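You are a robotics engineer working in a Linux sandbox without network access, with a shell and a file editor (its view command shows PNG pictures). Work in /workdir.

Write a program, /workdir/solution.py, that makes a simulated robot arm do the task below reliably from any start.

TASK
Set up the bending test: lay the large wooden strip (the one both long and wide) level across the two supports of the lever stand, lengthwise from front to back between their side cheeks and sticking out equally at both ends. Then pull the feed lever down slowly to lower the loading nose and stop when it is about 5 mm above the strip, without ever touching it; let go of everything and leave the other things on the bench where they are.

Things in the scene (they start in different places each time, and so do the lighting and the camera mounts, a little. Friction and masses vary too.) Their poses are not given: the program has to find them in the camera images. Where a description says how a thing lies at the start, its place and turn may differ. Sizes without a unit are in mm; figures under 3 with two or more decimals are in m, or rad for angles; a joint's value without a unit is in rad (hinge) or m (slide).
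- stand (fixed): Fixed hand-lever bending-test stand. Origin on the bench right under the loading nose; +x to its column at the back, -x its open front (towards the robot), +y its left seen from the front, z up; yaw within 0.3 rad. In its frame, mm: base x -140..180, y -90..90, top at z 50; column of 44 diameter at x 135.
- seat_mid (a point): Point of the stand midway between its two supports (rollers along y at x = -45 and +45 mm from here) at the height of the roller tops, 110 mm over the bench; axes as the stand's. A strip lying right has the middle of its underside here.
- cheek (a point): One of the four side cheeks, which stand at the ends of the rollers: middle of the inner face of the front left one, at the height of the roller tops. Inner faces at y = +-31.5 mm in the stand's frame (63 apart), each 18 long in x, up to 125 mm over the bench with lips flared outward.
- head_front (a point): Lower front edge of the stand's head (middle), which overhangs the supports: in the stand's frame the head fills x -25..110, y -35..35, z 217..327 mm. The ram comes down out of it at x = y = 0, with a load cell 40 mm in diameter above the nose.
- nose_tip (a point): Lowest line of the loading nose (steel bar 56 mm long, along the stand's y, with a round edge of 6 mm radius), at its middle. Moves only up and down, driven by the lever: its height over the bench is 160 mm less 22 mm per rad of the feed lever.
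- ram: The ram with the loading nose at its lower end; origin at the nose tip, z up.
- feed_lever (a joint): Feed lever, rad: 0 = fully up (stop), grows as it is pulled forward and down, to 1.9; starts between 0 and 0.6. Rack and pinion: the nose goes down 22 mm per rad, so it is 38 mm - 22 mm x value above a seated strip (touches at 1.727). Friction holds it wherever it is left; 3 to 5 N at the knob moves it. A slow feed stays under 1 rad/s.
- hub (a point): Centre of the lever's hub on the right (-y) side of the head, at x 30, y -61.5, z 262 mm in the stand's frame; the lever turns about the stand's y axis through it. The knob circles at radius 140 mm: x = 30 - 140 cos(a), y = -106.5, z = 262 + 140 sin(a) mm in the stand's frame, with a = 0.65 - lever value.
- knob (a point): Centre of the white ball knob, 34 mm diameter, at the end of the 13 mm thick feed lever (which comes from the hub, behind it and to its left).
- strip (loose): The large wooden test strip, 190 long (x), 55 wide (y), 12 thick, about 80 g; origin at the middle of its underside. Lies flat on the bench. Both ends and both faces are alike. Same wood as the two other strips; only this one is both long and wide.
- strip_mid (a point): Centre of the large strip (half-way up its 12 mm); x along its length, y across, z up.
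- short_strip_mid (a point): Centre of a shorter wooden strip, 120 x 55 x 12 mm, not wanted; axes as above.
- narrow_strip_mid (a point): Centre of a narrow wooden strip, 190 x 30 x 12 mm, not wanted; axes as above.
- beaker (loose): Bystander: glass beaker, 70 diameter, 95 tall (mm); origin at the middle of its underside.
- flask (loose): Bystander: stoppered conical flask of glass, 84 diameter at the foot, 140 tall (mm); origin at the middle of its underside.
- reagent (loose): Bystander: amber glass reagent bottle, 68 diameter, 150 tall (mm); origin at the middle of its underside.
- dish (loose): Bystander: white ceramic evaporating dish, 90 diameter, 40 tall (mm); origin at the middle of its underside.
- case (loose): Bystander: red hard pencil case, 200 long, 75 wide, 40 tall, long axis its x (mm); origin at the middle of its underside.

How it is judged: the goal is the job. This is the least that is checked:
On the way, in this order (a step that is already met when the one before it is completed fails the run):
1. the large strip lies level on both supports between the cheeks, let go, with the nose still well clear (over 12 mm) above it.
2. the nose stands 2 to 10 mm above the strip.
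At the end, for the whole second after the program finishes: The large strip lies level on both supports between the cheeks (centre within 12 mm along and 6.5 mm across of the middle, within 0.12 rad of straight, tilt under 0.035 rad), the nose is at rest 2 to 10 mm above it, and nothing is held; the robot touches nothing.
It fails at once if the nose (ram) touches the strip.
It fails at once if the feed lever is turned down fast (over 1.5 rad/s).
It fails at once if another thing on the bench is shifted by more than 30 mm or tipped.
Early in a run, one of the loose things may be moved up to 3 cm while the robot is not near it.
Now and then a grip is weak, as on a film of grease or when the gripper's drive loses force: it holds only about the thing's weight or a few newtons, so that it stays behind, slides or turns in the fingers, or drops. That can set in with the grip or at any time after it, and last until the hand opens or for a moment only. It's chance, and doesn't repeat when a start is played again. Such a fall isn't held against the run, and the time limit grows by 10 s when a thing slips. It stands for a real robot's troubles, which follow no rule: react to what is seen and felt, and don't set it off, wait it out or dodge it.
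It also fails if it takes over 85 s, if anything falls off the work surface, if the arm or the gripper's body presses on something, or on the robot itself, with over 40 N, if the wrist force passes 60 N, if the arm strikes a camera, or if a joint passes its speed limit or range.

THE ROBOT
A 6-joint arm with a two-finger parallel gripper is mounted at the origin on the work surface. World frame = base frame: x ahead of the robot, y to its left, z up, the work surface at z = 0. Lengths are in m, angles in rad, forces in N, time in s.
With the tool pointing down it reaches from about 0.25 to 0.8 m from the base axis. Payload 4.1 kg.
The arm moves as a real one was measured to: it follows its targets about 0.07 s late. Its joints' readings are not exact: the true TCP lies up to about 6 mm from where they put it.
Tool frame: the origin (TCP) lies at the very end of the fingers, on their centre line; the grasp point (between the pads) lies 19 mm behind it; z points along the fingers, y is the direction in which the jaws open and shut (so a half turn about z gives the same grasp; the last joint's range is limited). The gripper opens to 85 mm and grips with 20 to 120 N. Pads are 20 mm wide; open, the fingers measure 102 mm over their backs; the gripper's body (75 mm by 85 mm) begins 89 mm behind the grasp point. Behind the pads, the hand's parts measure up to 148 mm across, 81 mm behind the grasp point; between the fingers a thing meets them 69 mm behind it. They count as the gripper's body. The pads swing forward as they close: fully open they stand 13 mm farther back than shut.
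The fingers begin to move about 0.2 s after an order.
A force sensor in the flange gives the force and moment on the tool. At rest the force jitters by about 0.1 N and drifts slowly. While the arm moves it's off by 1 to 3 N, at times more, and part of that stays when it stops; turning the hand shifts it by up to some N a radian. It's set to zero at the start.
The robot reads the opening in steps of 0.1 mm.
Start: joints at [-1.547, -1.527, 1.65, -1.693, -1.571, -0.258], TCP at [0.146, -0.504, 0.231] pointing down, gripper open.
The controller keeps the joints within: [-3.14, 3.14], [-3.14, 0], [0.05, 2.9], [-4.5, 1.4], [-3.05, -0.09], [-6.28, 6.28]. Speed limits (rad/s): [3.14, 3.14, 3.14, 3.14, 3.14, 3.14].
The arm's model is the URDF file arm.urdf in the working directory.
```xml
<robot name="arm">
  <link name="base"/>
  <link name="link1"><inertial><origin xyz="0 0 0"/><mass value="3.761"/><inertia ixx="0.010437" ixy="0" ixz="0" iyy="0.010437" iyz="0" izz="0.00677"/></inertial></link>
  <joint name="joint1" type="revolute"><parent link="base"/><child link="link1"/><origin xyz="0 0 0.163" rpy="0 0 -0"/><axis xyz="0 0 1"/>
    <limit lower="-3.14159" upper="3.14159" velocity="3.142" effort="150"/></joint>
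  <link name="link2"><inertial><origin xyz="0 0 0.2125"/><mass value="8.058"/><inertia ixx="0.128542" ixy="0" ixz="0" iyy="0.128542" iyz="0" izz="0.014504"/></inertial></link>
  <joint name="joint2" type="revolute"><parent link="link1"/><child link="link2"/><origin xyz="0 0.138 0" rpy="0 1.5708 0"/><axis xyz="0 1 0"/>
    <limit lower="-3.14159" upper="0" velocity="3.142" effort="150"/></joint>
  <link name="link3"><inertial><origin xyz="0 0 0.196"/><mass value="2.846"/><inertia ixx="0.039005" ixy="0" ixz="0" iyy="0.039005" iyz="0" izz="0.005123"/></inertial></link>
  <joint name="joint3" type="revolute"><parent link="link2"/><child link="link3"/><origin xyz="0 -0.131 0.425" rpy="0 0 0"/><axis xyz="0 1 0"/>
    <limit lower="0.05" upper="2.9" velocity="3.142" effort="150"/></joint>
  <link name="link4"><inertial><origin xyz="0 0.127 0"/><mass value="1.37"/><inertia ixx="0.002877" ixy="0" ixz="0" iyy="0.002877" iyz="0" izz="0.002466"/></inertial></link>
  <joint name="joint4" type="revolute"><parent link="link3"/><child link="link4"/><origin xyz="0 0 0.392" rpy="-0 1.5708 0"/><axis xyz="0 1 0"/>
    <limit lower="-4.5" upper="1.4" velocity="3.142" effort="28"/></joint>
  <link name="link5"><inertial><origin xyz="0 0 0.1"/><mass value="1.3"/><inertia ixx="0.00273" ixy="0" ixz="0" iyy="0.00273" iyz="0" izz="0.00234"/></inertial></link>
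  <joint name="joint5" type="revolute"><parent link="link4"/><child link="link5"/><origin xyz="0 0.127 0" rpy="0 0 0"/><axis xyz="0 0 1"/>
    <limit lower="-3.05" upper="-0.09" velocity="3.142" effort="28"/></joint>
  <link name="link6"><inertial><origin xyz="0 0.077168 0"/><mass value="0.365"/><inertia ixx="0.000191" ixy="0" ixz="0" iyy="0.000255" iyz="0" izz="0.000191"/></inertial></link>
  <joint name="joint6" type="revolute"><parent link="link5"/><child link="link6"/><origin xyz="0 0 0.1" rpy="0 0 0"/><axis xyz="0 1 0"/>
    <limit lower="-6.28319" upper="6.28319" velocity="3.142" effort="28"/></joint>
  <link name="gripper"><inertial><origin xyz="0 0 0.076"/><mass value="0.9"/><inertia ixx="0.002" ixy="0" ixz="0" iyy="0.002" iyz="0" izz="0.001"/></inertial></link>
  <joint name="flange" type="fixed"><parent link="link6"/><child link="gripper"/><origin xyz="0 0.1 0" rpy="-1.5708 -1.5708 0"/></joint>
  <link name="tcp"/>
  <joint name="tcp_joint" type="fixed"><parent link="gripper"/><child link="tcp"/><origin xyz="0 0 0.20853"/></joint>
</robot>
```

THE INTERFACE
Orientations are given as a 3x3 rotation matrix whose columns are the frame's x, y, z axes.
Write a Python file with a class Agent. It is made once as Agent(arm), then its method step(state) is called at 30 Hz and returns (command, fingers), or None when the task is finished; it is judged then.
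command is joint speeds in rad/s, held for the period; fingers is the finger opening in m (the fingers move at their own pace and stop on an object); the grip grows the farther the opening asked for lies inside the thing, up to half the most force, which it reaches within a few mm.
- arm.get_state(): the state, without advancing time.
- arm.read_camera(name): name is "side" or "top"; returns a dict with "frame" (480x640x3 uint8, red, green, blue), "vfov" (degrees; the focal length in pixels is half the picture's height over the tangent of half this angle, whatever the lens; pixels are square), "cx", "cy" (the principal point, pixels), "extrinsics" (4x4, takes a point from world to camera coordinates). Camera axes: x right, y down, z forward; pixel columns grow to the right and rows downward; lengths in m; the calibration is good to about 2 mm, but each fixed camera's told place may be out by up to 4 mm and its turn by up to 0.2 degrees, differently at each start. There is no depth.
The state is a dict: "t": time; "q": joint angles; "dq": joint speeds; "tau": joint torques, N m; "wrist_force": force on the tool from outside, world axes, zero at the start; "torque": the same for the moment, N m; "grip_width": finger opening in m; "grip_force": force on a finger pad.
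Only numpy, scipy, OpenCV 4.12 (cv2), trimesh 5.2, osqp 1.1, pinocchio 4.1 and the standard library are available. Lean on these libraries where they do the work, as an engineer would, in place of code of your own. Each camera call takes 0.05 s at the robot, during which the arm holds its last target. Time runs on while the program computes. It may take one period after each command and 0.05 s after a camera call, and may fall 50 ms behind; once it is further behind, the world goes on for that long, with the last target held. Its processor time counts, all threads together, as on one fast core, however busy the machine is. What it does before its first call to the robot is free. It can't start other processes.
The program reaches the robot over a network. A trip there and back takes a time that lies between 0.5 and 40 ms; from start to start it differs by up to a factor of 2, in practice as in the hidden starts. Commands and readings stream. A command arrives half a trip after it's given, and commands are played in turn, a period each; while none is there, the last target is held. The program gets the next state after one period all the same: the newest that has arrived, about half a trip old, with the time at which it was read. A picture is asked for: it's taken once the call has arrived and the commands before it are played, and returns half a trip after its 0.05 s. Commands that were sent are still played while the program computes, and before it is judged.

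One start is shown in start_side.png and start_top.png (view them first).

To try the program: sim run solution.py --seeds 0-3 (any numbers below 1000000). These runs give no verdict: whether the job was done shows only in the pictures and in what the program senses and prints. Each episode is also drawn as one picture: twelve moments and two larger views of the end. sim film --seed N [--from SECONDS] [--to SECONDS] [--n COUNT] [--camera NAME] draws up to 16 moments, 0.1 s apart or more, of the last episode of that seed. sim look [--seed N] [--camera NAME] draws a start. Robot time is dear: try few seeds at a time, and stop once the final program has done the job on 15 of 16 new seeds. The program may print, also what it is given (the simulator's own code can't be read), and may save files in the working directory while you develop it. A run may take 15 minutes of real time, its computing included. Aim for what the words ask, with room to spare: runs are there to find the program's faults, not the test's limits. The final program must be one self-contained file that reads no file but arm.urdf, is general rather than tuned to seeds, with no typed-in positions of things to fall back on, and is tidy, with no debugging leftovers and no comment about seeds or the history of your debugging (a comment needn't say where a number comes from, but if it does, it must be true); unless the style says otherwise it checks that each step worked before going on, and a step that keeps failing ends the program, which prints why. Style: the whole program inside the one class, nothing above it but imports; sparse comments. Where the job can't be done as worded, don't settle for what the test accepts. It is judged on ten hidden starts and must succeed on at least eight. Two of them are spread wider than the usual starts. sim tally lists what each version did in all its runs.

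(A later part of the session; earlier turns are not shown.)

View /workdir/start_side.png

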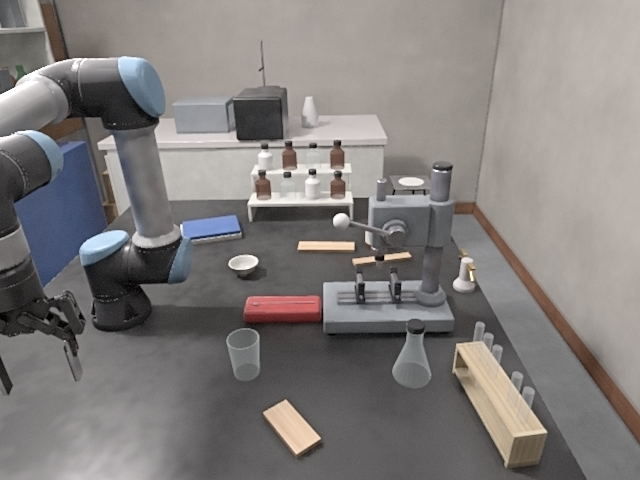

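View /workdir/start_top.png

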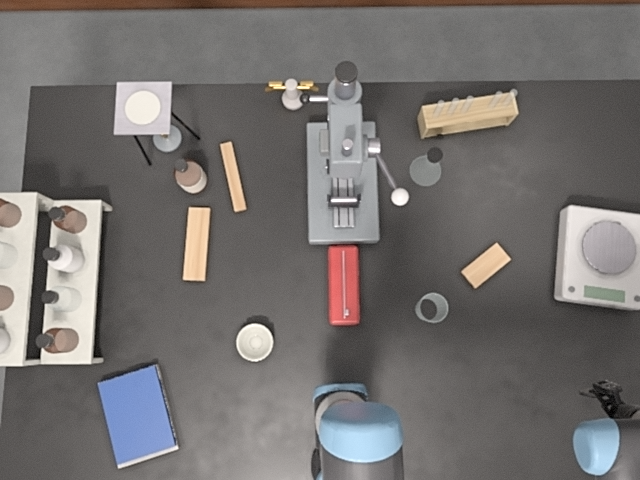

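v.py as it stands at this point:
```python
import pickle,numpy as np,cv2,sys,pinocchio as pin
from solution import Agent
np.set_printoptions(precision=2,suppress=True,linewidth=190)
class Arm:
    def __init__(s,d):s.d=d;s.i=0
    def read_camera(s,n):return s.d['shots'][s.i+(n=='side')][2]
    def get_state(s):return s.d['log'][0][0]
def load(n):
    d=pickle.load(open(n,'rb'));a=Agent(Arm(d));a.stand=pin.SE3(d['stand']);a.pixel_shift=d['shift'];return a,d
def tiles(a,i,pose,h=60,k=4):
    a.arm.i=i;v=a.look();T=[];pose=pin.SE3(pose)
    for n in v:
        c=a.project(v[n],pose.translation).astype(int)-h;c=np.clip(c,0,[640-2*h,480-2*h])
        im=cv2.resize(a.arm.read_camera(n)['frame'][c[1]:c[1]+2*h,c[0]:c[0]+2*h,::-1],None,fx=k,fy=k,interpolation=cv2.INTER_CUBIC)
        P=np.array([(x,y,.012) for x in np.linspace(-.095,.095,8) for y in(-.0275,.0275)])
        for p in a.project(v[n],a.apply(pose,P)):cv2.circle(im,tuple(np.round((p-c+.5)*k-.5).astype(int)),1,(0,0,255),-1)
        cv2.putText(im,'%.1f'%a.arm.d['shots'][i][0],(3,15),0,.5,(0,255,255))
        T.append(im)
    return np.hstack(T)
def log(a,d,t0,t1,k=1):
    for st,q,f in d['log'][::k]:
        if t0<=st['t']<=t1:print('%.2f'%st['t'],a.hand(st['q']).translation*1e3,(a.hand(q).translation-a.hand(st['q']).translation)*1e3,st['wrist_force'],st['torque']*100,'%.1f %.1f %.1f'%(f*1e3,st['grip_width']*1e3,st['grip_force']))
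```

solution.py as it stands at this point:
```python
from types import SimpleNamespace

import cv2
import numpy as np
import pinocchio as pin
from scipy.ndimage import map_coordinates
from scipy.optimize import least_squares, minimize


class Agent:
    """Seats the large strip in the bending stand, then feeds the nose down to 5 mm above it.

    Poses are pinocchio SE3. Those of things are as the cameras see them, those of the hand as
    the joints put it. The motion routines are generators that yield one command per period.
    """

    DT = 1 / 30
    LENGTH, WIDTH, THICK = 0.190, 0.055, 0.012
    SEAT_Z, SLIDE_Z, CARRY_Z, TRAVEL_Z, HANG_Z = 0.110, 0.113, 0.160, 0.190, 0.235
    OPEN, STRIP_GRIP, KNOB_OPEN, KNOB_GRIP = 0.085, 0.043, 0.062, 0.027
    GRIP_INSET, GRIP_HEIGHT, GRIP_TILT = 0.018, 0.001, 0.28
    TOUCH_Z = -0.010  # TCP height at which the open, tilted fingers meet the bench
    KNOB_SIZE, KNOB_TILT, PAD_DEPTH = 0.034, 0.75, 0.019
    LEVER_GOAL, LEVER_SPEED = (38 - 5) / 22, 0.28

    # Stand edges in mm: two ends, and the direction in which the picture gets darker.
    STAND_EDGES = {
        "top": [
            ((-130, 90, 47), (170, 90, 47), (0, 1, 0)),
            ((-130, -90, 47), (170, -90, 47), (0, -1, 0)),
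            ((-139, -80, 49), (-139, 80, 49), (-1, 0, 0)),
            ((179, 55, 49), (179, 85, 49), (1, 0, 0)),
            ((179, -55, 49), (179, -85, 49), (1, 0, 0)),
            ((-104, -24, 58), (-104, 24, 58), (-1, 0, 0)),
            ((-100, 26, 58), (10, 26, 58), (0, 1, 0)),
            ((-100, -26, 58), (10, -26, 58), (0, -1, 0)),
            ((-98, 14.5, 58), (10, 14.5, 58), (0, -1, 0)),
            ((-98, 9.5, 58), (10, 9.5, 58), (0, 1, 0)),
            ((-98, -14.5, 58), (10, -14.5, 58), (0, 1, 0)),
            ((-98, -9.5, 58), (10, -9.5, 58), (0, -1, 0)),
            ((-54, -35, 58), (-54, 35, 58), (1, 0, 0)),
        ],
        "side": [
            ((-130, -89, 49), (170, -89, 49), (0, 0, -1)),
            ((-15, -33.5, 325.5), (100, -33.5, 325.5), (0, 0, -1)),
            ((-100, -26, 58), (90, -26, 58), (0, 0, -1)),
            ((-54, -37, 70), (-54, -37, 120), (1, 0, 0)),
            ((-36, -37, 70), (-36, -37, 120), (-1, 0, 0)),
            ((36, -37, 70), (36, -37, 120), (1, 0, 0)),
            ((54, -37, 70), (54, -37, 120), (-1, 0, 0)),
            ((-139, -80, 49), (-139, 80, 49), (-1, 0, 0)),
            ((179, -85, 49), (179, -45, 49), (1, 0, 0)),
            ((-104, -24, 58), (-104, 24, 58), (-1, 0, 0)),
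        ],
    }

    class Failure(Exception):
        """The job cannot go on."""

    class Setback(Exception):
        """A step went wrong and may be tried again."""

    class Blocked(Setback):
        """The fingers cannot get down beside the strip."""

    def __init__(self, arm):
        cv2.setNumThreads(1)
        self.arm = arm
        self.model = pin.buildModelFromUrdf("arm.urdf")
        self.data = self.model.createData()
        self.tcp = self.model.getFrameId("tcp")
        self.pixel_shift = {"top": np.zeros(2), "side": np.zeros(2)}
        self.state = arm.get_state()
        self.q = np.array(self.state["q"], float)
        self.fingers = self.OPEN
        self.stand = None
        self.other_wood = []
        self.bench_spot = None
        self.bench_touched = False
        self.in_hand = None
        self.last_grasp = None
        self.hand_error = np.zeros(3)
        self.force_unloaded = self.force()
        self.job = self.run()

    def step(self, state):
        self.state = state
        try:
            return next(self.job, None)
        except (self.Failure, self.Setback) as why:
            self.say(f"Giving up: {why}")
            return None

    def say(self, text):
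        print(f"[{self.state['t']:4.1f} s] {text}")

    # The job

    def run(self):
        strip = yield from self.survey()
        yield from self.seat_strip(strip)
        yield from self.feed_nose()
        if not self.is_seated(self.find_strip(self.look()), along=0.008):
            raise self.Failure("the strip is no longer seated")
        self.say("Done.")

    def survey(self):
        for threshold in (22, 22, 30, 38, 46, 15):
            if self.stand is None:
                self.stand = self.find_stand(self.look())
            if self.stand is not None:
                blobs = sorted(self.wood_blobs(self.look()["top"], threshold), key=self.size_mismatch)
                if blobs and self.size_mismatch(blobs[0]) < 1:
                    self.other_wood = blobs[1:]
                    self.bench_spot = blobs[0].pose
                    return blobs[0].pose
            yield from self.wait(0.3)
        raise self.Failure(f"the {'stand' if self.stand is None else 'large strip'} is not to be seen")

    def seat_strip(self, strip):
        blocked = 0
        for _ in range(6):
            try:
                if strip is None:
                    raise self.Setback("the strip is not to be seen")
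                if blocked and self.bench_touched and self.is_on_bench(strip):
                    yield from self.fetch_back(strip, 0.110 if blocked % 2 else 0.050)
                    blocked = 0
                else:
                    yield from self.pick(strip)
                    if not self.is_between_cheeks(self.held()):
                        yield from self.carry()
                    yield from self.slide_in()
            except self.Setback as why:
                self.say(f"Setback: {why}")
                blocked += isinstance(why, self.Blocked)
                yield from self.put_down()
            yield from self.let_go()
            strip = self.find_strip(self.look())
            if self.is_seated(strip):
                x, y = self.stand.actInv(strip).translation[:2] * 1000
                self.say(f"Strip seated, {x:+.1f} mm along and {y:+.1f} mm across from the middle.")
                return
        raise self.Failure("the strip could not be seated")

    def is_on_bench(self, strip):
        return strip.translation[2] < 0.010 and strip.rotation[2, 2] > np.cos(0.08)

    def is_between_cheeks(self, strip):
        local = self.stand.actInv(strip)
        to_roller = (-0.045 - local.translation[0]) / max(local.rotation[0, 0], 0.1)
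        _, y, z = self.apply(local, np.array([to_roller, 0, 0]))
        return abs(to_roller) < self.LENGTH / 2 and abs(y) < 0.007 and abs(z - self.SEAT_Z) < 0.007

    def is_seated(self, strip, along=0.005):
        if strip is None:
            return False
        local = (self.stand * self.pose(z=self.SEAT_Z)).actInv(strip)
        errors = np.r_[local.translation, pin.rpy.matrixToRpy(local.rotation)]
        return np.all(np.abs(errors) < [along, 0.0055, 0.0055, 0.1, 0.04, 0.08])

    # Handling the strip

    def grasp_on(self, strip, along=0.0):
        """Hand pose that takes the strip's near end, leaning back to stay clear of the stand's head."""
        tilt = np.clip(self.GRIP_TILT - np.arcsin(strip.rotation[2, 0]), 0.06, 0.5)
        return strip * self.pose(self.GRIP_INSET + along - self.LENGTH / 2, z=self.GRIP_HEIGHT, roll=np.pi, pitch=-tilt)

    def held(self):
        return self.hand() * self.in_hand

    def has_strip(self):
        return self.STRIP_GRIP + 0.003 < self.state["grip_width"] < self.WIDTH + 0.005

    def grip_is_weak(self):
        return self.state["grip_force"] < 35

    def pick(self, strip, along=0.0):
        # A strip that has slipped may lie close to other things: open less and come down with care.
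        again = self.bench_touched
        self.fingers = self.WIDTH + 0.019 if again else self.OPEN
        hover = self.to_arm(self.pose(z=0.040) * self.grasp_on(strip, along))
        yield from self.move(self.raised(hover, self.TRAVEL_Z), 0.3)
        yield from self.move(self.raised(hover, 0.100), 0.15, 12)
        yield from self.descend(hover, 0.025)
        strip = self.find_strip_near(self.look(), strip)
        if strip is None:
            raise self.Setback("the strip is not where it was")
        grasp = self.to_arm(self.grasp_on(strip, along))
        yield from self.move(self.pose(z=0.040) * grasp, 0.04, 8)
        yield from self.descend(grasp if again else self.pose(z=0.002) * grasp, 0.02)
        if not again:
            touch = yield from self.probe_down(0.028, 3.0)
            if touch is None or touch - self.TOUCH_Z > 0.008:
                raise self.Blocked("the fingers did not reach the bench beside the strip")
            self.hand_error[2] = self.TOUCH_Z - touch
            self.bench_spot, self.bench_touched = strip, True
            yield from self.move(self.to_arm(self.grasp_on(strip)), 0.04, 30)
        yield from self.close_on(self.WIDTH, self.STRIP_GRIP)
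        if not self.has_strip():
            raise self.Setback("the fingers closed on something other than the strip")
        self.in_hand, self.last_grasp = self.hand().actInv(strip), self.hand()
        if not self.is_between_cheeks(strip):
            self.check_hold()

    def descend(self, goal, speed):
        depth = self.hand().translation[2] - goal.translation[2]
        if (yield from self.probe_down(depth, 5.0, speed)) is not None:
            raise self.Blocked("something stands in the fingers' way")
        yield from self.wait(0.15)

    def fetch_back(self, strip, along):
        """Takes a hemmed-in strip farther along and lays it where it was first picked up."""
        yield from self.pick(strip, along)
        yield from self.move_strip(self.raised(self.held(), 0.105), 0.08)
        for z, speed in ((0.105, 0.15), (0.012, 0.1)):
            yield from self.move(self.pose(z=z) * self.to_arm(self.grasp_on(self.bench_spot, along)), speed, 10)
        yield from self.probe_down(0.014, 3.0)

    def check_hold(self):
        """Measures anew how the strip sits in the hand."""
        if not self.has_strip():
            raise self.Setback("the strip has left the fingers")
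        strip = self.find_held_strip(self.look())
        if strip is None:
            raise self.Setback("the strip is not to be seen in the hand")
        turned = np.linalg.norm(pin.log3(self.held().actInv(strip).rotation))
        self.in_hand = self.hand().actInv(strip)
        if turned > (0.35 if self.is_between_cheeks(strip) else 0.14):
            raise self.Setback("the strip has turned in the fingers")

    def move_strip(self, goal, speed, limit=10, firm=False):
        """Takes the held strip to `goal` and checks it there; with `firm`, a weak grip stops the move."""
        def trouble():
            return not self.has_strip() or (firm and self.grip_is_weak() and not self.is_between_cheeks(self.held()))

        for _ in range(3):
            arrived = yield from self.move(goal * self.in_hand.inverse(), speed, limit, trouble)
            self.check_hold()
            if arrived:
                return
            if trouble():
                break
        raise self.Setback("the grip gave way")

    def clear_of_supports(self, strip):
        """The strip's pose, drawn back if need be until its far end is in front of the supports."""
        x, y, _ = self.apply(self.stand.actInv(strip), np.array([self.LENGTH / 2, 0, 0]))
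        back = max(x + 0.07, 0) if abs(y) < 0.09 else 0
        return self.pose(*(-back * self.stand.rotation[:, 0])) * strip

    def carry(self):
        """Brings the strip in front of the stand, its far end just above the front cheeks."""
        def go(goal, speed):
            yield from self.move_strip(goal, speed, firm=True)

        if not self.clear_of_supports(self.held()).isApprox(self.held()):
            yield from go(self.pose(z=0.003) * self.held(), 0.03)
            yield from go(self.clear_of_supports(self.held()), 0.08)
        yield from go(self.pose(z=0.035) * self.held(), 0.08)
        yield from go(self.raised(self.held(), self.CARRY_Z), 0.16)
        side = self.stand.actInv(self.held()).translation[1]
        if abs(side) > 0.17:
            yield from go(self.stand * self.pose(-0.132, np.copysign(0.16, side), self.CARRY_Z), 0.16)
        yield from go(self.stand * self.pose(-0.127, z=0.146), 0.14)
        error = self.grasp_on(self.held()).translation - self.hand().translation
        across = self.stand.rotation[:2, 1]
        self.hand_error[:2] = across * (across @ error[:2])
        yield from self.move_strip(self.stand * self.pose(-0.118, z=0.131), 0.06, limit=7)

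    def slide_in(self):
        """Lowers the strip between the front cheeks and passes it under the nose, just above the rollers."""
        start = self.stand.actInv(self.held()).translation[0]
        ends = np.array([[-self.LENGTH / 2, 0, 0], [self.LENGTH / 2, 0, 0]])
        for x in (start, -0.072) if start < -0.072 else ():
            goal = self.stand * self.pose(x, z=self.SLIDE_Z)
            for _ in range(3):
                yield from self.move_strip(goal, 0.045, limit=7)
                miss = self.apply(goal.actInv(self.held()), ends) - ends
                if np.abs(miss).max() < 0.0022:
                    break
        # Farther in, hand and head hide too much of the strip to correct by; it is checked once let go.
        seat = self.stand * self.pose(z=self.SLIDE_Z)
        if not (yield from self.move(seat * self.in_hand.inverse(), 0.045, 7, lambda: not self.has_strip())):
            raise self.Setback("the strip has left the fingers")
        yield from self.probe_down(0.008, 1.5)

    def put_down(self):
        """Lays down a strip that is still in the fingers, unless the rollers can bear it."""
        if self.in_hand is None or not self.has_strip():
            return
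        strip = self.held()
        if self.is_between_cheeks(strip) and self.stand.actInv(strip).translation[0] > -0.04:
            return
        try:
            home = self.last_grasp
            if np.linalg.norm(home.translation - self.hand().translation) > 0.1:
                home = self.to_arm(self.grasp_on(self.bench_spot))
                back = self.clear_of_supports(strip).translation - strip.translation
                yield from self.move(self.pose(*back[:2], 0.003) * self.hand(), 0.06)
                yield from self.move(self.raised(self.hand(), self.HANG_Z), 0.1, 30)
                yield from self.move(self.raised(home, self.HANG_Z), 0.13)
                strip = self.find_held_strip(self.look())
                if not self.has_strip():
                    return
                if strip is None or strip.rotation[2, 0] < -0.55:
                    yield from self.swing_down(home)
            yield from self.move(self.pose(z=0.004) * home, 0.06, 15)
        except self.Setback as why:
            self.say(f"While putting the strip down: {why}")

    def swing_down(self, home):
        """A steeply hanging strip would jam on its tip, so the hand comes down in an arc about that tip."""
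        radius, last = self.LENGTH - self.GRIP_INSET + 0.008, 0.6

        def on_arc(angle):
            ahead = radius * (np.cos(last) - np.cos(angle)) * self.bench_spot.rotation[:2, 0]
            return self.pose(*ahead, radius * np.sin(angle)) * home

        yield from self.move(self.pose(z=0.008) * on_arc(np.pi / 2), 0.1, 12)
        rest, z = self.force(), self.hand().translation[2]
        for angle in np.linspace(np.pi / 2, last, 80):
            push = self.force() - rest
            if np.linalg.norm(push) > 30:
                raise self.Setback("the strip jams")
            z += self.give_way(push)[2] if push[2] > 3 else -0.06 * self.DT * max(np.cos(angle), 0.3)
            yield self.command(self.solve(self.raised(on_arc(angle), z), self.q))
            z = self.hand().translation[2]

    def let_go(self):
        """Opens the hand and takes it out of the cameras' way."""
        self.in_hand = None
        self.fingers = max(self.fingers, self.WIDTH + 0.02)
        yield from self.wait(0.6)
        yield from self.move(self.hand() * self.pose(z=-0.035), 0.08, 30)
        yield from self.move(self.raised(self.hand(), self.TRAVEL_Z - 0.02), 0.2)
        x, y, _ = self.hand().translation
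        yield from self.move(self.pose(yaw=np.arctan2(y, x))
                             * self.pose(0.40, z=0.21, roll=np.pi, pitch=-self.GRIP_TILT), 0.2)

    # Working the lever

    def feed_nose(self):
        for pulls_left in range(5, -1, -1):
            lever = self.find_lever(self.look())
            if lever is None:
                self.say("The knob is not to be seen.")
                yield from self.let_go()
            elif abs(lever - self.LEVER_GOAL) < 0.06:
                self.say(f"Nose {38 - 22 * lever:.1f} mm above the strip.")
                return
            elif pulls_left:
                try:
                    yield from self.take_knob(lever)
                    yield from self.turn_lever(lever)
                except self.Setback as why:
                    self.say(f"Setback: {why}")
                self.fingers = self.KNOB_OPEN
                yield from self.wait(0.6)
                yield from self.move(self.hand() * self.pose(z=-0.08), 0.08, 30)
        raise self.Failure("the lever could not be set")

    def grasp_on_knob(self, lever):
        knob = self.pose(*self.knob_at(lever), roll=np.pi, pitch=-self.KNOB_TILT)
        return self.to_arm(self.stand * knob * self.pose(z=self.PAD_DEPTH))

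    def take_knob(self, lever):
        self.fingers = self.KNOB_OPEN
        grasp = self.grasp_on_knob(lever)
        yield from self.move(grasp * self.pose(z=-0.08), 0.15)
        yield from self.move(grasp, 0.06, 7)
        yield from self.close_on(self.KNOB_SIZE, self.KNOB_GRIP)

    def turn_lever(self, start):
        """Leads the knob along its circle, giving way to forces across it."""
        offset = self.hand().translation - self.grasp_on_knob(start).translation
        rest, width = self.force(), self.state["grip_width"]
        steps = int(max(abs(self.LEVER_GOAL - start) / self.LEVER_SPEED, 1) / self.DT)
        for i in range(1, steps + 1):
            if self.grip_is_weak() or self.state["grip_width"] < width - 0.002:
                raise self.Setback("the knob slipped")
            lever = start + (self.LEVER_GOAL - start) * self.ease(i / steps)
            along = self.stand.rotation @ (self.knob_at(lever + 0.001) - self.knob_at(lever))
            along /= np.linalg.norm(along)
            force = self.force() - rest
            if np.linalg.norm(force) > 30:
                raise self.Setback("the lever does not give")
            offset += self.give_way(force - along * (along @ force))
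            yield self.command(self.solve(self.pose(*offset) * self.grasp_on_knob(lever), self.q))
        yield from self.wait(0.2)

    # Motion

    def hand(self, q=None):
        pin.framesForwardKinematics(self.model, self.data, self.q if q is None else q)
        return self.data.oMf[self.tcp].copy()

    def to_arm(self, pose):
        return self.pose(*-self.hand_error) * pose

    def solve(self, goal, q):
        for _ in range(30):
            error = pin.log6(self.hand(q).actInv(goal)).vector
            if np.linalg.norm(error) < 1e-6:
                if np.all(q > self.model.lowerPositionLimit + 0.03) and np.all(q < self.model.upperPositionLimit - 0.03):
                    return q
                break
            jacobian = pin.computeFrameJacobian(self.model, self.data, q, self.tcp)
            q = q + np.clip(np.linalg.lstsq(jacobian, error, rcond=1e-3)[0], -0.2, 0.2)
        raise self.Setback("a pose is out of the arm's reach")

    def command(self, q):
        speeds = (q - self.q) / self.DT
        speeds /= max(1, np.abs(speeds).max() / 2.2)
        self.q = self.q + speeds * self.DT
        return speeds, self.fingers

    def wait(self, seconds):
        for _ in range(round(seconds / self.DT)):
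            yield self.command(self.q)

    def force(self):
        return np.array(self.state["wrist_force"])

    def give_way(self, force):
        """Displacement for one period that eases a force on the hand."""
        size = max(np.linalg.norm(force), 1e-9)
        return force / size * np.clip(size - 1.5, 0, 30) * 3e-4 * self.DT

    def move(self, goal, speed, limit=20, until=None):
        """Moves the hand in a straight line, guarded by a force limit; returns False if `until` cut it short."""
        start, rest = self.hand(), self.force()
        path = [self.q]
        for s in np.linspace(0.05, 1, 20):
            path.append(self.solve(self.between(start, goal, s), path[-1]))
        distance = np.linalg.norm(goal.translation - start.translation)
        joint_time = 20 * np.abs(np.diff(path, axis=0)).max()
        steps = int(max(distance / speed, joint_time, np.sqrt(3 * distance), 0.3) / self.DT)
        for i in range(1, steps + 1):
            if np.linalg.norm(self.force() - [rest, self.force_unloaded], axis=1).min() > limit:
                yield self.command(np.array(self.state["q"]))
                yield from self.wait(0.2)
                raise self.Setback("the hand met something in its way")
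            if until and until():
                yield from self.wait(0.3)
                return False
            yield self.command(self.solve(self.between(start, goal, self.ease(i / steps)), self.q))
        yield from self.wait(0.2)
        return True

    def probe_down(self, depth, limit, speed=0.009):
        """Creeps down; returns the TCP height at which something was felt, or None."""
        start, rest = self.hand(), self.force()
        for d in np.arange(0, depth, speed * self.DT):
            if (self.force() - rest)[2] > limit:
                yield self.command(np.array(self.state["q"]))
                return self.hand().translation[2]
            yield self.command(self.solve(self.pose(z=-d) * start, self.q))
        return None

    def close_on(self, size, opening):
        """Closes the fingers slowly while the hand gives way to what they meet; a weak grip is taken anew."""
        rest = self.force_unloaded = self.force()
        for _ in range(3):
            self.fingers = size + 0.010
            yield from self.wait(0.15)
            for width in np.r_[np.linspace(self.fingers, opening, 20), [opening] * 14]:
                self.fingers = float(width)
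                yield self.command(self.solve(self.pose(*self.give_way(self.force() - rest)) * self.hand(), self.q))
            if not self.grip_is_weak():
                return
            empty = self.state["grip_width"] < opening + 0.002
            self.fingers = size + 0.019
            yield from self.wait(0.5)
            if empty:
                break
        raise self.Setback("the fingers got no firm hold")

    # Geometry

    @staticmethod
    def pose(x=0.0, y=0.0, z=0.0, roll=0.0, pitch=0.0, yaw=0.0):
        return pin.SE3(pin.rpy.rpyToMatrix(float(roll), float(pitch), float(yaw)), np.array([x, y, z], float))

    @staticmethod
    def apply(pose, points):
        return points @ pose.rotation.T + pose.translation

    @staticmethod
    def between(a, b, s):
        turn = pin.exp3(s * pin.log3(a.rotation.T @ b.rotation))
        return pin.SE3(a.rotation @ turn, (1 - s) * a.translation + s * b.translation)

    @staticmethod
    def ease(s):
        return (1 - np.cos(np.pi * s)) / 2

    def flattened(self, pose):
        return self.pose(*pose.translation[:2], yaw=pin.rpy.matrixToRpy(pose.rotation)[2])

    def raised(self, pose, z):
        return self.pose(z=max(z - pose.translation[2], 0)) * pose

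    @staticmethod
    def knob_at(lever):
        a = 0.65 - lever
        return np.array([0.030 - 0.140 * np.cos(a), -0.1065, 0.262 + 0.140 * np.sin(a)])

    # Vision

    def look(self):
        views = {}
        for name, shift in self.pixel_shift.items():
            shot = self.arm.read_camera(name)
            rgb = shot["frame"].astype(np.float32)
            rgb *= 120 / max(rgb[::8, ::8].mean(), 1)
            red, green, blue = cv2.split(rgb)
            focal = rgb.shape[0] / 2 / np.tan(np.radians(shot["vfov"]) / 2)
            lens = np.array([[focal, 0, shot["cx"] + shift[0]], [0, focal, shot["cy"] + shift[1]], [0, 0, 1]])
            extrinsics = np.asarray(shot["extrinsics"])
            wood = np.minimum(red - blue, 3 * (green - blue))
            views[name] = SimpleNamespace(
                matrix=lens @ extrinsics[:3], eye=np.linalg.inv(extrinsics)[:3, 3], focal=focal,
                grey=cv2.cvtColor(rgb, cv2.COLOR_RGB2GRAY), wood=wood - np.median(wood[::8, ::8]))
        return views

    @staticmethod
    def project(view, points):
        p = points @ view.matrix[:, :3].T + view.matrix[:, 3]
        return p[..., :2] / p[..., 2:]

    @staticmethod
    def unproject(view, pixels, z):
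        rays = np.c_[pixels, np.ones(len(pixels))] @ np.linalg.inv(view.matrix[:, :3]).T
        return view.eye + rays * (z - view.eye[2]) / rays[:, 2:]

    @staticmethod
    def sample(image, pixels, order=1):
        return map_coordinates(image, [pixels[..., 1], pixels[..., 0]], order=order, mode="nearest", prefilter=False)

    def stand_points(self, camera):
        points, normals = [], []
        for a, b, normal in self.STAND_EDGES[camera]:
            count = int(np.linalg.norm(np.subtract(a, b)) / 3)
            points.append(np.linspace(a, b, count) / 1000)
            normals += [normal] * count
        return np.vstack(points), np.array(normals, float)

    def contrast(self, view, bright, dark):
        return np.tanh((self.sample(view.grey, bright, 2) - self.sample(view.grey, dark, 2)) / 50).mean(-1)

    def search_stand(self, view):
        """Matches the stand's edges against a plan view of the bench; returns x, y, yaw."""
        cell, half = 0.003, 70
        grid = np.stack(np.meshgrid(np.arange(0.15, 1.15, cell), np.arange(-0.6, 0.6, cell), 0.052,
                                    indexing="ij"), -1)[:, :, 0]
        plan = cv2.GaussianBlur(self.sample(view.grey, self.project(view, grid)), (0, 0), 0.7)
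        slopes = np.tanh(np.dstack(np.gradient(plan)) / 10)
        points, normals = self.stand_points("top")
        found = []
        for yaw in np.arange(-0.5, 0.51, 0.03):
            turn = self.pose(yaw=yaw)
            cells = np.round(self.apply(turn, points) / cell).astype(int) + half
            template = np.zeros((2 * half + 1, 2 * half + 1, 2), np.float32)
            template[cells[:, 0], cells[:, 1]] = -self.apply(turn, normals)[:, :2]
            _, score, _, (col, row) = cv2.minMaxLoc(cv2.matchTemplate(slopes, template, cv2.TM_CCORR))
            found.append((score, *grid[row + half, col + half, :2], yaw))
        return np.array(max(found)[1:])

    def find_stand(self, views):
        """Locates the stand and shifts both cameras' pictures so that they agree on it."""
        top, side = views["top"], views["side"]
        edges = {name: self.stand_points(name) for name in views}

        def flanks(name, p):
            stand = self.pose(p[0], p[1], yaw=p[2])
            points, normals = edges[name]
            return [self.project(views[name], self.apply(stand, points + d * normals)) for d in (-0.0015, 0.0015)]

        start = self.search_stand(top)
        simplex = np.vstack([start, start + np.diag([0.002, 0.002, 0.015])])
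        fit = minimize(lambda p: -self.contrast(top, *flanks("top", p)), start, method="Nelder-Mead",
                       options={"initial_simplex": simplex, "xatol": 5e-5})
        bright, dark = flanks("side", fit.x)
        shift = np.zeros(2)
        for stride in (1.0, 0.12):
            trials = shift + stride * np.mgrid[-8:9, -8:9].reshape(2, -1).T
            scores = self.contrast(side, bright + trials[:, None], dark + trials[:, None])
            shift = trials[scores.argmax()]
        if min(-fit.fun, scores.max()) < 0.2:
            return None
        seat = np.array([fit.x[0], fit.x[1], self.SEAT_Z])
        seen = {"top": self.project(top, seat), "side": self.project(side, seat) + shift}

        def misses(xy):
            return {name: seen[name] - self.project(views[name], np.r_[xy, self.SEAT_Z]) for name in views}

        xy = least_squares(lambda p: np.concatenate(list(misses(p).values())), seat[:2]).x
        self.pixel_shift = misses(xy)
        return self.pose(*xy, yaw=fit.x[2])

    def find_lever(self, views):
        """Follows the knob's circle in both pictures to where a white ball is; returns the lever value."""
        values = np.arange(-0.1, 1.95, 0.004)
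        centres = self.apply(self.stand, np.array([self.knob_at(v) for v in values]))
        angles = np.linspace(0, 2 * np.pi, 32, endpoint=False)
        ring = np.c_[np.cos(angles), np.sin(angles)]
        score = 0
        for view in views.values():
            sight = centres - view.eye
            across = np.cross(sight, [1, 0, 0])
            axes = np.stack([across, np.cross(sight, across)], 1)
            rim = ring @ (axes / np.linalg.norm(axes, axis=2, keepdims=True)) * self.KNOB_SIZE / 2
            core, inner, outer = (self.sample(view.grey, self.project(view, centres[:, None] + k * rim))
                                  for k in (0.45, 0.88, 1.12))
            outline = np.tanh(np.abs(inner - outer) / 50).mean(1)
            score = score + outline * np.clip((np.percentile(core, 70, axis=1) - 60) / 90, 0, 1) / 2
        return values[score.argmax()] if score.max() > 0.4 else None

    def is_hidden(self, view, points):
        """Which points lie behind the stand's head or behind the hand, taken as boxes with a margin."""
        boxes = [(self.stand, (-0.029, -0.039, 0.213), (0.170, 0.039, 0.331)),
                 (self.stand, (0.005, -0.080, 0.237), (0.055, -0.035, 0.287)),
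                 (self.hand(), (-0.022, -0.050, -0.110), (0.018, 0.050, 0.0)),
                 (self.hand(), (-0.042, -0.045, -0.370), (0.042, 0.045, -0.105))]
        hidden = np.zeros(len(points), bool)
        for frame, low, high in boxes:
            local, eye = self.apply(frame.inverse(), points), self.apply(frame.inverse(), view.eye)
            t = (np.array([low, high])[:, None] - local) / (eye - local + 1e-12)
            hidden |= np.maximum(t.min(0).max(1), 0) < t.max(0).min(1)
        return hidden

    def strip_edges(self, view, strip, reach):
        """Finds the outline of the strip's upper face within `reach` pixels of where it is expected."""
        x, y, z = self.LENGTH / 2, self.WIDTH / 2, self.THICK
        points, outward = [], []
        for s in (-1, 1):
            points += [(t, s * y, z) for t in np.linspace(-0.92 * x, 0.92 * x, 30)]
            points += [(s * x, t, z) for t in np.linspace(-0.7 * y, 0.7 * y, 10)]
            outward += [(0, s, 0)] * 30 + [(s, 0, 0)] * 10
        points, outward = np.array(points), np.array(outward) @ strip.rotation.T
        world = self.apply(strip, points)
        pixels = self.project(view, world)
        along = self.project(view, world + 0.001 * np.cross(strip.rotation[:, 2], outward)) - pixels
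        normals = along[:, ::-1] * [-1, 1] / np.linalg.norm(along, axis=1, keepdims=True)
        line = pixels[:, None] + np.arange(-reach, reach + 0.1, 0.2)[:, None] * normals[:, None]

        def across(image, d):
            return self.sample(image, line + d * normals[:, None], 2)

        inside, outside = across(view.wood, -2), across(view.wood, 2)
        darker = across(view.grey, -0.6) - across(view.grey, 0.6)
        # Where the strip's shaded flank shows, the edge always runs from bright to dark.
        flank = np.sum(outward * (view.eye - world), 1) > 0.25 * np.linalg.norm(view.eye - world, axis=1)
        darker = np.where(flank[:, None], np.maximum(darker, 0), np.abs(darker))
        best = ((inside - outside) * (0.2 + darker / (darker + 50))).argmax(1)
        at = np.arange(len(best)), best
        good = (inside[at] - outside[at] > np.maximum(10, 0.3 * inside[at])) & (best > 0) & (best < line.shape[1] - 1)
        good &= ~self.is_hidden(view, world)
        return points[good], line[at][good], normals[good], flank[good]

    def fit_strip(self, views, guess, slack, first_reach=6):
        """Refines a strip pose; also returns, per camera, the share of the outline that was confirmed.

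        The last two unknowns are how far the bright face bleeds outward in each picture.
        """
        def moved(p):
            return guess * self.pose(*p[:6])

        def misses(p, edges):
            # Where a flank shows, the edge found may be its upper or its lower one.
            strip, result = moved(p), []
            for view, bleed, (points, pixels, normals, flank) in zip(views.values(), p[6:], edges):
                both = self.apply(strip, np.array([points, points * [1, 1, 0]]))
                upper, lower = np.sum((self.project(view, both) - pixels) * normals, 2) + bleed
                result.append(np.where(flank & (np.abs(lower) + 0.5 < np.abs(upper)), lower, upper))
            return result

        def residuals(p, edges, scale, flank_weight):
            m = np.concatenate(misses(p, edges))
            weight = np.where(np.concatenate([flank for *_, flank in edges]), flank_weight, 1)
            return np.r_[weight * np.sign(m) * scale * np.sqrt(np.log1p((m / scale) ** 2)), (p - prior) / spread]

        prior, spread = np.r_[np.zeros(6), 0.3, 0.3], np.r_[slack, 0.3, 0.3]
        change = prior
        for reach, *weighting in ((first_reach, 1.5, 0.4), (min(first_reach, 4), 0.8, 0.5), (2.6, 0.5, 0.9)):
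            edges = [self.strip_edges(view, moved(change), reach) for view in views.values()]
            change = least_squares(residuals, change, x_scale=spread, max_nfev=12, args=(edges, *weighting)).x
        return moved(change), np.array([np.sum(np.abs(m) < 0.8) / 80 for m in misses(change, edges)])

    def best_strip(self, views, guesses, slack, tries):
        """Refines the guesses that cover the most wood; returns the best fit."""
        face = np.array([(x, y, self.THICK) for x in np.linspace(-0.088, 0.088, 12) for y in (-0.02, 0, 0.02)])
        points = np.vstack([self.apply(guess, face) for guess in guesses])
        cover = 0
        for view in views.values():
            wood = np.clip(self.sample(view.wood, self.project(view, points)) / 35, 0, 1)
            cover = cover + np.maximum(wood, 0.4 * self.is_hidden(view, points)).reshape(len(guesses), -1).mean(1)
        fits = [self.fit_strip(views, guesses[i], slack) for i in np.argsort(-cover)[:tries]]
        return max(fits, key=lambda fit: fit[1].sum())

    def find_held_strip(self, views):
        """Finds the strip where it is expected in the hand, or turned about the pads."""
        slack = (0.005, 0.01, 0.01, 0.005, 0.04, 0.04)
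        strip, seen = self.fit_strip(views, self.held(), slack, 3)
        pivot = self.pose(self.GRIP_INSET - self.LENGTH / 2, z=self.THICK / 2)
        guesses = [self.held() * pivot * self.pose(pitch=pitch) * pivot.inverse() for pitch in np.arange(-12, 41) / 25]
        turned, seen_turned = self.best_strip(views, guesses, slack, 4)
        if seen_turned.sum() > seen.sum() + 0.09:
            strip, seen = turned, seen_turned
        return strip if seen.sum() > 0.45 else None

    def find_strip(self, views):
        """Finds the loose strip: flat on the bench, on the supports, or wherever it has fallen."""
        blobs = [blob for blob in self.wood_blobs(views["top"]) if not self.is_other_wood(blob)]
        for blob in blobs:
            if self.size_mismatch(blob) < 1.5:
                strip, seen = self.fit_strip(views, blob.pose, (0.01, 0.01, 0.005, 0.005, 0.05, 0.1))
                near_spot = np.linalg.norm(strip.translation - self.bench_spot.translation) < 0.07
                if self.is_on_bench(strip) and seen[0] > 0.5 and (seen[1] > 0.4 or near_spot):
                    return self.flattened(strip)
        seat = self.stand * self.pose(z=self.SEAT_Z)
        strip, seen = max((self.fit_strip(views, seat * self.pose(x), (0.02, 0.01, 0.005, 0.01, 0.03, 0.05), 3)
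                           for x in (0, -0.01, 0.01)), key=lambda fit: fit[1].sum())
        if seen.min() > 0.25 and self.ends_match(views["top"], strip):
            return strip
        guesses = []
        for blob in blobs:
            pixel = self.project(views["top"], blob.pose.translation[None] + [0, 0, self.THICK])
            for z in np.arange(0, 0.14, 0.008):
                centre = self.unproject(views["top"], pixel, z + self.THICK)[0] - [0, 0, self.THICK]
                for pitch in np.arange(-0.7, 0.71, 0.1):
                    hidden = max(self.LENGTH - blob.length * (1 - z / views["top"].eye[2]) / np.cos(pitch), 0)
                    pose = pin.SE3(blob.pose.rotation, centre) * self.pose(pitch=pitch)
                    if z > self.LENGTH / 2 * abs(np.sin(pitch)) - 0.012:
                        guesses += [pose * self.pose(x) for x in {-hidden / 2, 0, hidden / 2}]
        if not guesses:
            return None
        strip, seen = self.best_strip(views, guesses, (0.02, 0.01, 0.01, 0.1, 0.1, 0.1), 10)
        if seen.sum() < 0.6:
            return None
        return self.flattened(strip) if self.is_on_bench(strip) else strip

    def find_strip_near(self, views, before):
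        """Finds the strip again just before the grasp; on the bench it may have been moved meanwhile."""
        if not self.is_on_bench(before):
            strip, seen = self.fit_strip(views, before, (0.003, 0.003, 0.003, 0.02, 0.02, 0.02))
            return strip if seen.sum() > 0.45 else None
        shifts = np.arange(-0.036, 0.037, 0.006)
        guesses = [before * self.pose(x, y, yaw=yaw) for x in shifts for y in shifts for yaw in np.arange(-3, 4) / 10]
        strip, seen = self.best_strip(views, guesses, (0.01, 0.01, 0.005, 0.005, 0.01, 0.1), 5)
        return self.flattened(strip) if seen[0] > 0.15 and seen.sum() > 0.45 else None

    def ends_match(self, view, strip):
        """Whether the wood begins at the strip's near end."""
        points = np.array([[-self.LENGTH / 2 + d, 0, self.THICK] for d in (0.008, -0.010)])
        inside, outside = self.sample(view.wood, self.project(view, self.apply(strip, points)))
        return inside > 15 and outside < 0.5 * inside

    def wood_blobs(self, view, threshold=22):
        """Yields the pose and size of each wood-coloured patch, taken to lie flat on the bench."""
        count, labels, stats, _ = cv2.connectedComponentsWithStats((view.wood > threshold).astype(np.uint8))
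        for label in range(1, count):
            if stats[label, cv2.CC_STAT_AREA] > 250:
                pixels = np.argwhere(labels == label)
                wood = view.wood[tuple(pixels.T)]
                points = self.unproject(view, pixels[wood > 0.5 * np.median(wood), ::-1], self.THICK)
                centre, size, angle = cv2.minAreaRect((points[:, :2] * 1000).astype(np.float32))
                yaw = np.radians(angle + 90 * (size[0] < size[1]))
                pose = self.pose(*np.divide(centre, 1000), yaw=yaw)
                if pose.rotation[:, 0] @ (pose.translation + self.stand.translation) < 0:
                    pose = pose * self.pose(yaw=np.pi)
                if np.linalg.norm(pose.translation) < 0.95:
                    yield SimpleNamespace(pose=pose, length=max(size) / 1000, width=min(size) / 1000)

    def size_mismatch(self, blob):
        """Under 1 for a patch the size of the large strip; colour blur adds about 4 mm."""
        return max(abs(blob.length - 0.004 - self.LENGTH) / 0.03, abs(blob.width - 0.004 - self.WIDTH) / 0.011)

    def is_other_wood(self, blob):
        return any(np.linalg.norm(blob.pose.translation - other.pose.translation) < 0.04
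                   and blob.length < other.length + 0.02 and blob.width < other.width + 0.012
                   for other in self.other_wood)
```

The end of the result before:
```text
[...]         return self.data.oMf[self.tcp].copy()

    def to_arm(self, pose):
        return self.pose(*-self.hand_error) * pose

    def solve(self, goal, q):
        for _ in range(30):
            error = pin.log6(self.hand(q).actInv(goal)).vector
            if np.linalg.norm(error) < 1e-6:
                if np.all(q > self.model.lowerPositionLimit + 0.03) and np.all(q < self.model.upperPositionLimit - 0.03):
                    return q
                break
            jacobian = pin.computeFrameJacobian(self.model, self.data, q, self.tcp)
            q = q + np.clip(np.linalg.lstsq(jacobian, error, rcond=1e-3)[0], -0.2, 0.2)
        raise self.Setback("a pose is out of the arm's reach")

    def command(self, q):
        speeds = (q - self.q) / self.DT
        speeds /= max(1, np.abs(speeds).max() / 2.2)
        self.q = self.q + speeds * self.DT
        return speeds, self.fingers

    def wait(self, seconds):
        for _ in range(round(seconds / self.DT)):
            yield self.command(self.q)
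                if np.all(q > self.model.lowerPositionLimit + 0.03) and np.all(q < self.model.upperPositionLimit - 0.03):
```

```bash
cd /workdir; python - <<'E'
from v import *
np.set_printoptions(precision=1)
a,d=load('data/r_640_991.pkl');F={};T=[]
for i,g,r in d['fits']:F.setdefault(i,g)
f=a.fit_strip
def g(*x):
    s,seen=f(*x);r=a.stand.actInv(s);print(r.translation*1e3,pin.rpy.matrixToRpy(r.rotation)*1e3,seen*100);return s,seen
a.fit_strip=g
for i in list(F)[3:6]:
    a.arm.i=i;a.q=d['shots'][i][3];print()
    if a.in_hand is None:a.in_hand=a.hand().actInv(pin.SE3(F[i]))
    s=a.find_held_strip(a.look());a.in_hand=a.hand().actInv(s);T.append(tiles(a,i,s.homogeneous))
cv2.imwrite('pics/a.png',np.vstack(T));print(min(s['grip_force'] for s,_,_ in d['log'] if 15<s['t']<22))
E
```

View /workdir/pics/a.png

```text

[-115.4  311.   159.4] [  0.9  11.4 379.9] [70.  48.8]
[-115.5  311.   159.4] [  0.9  11.1 380. ] [70.  46.2]
[-115.3  311.1  159.4] [  0.8  20.2 380.4] [70. 50.]
[-115.1  311.1  159.9] [  1.1  36.2 383.3] [70.  48.8]
[-115.6  310.9  159.6] [  0.9   3.8 378.6] [70.  46.2]

[-133.2  160.2  152.6] [-0.1 51.3  8.6] [72.5 43.8]
[-133.1  160.3  152.4] [ 1.8 68.7 12. ] [73.8 50. ]
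[-133.1  160.3  152. ] [ 2.6 73.4 13. ] [73.8 57.5]
[-133.2  160.3  152.3] [ 1.2 63.2 10.4] [73.8 51.2]
[-133.   160.3  152. ] [ 3.5 81.  14.4] [73.8 58.8]

[-125.8   -1.   146.5] [  0.3 -16.5   1.8] [73.8 40. ]
[-125.8   -1.1  146.5] [  0.5 -12.4   2.4] [72.5 41.2]
[-125.7   -1.   146.6] [  0.3 -15.    1.5] [72.5 38.8]
[-125.9   -1.   146.5] [ 0.7 -6.   3.1] [73.8 41.2]
[-125.8   -1.   146.5] [  0.3 -21.1   0.3] [72.5 38.8]
58.65686438977718
```

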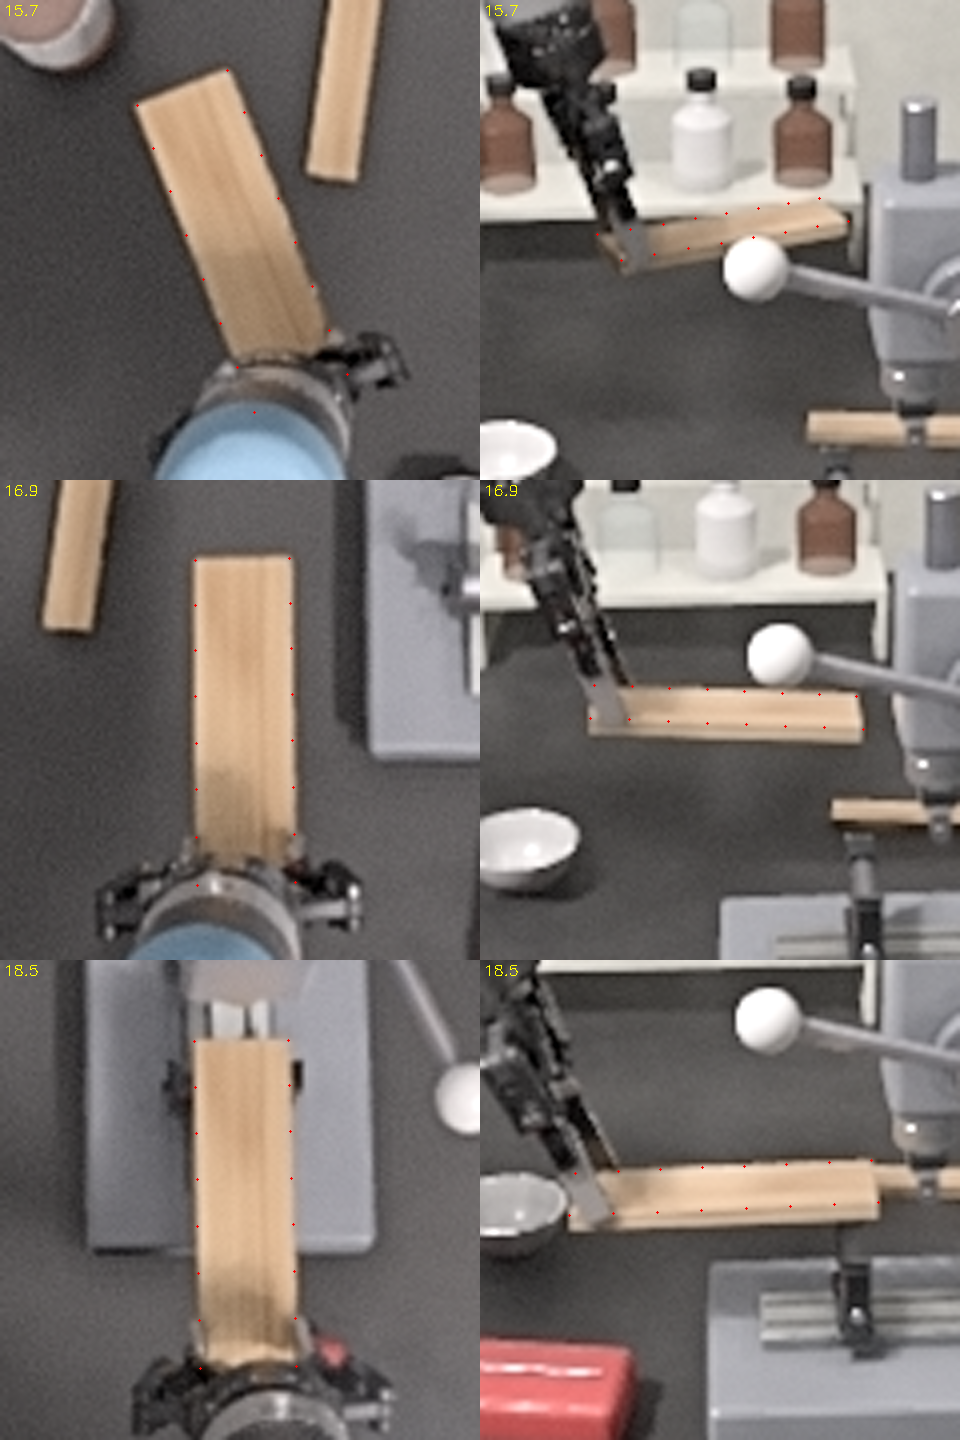

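```bash
cd /workdir; python - <<'E'
s=open('solution.py').read()
def rep(a,b):
    global s
    assert a in s,a
    s=s.replace(a,b)
rep('if np.all(q > self.model.lowerPositionLimit + 0.03) and np.all(q < self.model.upperPositionLimit - 0.03):','if np.minimum(q - self.model.lowerPositionLimit, self.model.upperPositionLimit - q).min() > 0.03:')
rep('go(self.raised(self.held(), self.CARRY_Z), 0.16)','go(self.raised(self.flattened(self.held()), self.CARRY_Z), 0.16)')
open('solution.py','w').write(s)
s=open('inject.py').read()
s+='''    def put_down(s):
        if s.stand.translation[1]>.02 and s.state['t']<17: return
        yield from super().put_down()
'''
open('inject.py','w').write(s)
E
cat solution.py devtail.py inject.py > dev.py; sim run dev.py --seeds 4,5
```

```text
seed 4: ran (67.03 s, 1.7 s of it while the program computed)
  peaks (forces smoothed over 0.04 s; joint_speed as a share of its limit): {'wrist_N': 20.49, 'joint_speed': 0.48}
  printed:
    [16.7 s] INJECT ('y8', 0.0545, 99)
    [17.1 s] held [-131.3    1.7  131.5    0.3  163.1   13.3] grip 6
    [17.1 s] Setback: the strip has turned in the fingers
    [22.3 s] held [ -83.3 -360.   170.8  -17.5  993.2  764.6] grip 6
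    [32.5 s] free [ -53.8 -329.9    0.     0.    -0.   795.9]
    [54.8 s] free [ -0.2   0.1 111.5   2.1   3.7  -3.3]
    [54.8 s] Strip seated, -0.2 mm along and +0.1 mm across from the middle.
    [65.3 s] Nose 4.9 mm above the strip.
    [65.3 s] free [ -0.3  -0.  111.9   0.7   7.2  -5.2]
    [65.3 s] Done.
    data/r_664_1001.pkl
seed 5: ran (68.68 s, 1.51 s of it while the program computed)
  peaks (forces smoothed over 0.04 s; joint_speed as a share of its limit): {'wrist_N': 15.14, 'joint_speed': 0.35}
  printed:
    [18.4 s] INJECT ('y200', 0.0548, 0.5)
    [18.9 s] held [-200.8 -163.6   85.1   94.5 1263.    90.7] grip 2
    [18.9 s] Setback: the strip has turned in the fingers
    [22.4 s] held [-135.9 -365.8  144.7  102.7 1281.6 -341.1] grip 62
    [32.5 s] free [ -67.9 -405.3    0.     0.     0.  -443.8]
    [55.0 s] free [  0.6   0.1 107.7   1.    2.8  -2.3]
    [55.0 s] Strip seated, +0.6 mm along and +0.1 mm across from the middle.
    [67.0 s] Nose 5.0 mm above the strip.
    [67.0 s] free [  0.6  -0.  107.8   0.1   9.2  -2.3]
    [67.0 s] Done.
    data/r_660_1031.pkl
seed 4 drawn, picture: /workdir/pics/film_41_4.png
seed 5 drawn, picture: /workdir/pics/film_41_5.png
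2 run
```

```bash
cd /workdir; sed -i "s/s.state\['t'\]<17/s.t0 and s.state['t']<s.t0+2/" inject.py; cat solution.py devtail.py inject.py > dev.py; sim run dev.py --seeds 5
```

```text
seed 5: ran (81.69 s, 2.65 s of it while the program computed)
  peaks (forces smoothed over 0.04 s; joint_speed as a share of its limit): {'wrist_N': 25.52, 'joint_speed': 0.4}
  printed:
    [14.8 s] INJECT ('y200', 0.0548, 0.5)
    [15.3 s] held [-200.9 -163.    83.7  137.5 1273.5  132. ] grip 3
    [15.3 s] Setback: the strip has turned in the fingers
    [17.8 s] free [-266.3 -164.4    0.     0.    -0.    21.6]
    [23.7 s] Setback: something stands in the fingers' way
    [26.5 s] free [-265.9 -164.8    0.     0.    -0.    27.1]
    [45.5 s] free [ -71.5 -404.6    0.     0.     0.  -438.3]
    [68.0 s] free [  0.4  -0.1 107.7   1.    2.8  -2.5]
    [68.0 s] Strip seated, +0.4 mm along and -0.1 mm across from the middle.
    [80.0 s] Nose 5.0 mm above the strip.
    [80.0 s] free [  0.4  -0.1 107.8   0.3   8.4  -3.4]
    [80.0 s] Done.
    data/r_660_1031.pkl
seed 5 drawn, picture: /workdir/pics/film_42_5.png
1 run
```

```bash
cd /workdir; sim run solution.py --seeds 100-107
```

```text
seed 100: ran (39.32 s, 1.0 s of it while the program computed)
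  peaks (forces smoothed over 0.04 s; joint_speed as a share of its limit): {'wrist_N': 16.02, 'joint_speed': 0.5}
  printed:
    [28.2 s] Strip seated, -0.0 mm along and +0.3 mm across from the middle.
    [37.8 s] Nose 4.7 mm above the strip.
    [37.8 s] Done.
seed 101: ran (39.66 s, 0.96 s of it while the program computed)
  peaks (forces smoothed over 0.04 s; joint_speed as a share of its limit): {'wrist_N': 18.93, 'joint_speed': 0.48}
  printed:
    [26.5 s] Strip seated, +0.4 mm along and +0.3 mm across from the middle.
    [38.1 s] Nose 5.2 mm above the strip.
    [38.1 s] Done.
seed 102: ran (37.35 s, 1.06 s of it while the program computed)
  peaks (forces smoothed over 0.04 s; joint_speed as a share of its limit): {'wrist_N': 17.45, 'joint_speed': 0.49}
  printed:
    [25.4 s] Strip seated, -0.7 mm along and +0.5 mm across from the middle.
    [35.8 s] Nose 4.0 mm above the strip.
    [35.8 s] Done.
seed 103: ran (40.38 s, 1.18 s of it while the program computed)
  peaks (forces smoothed over 0.04 s; joint_speed as a share of its limit): {'wrist_N': 18.18, 'joint_speed': 0.5}
  printed:
    [27.9 s] Strip seated, +0.8 mm along and +0.6 mm across from the middle.
    [38.8 s] Nose 4.7 mm above the strip.
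    [38.8 s] Done.
seed 104: ran (37.53 s, 1.07 s of it while the program computed)
  peaks (forces smoothed over 0.04 s; joint_speed as a share of its limit): {'wrist_N': 18.25, 'joint_speed': 0.44}
  printed:
    [24.7 s] Strip seated, -0.4 mm along and +0.0 mm across from the middle.
    [35.9 s] Nose 4.7 mm above the strip.
    [35.9 s] Done.
seed 105: ran (52.94 s, 1.43 s of it while the program computed)
  peaks (forces smoothed over 0.04 s; joint_speed as a share of its limit): {'wrist_N': 18.82, 'joint_speed': 0.47}
  printed:
    [40.2 s] Strip seated, +0.0 mm along and +0.4 mm across from the middle.
    [51.4 s] Nose 4.8 mm above the strip.
    [51.4 s] Done.
seed 106: ran (40.45 s, 1.02 s of it while the program computed)
  peaks (forces smoothed over 0.04 s; joint_speed as a share of its limit): {'wrist_N': 14.79, 'joint_speed': 0.5}
  printed:
    [29.0 s] Strip seated, +0.3 mm along and +0.4 mm across from the middle.
    [38.9 s] Nose 5.0 mm above the strip.
    [38.9 s] Done.
seed 107: ran (37.24 s, 0.96 s of it while the program computed)
  peaks (forces smoothed over 0.04 s; joint_speed as a share of its limit): {'wrist_N': 15.39, 'joint_speed': 0.31}
  printed:
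    [24.6 s] Strip seated, +0.0 mm along and +0.8 mm across from the middle.
    [35.7 s] Nose 5.0 mm above the strip.
    [35.7 s] Done.
seed 100 drawn, picture: /workdir/pics/film_50_100.png
seed 101 drawn, picture: /workdir/pics/film_50_101.png
seed 102 drawn, picture: /workdir/pics/film_50_102.png
seed 103 drawn, picture: /workdir/pics/film_50_103.png
seed 104 drawn, picture: /workdir/pics/film_50_104.png
seed 105 drawn, picture: /workdir/pics/film_50_105.png
seed 106 drawn, picture: /workdir/pics/film_50_106.png
seed 107 drawn, picture: /workdir/pics/film_50_107.png
8 run
```

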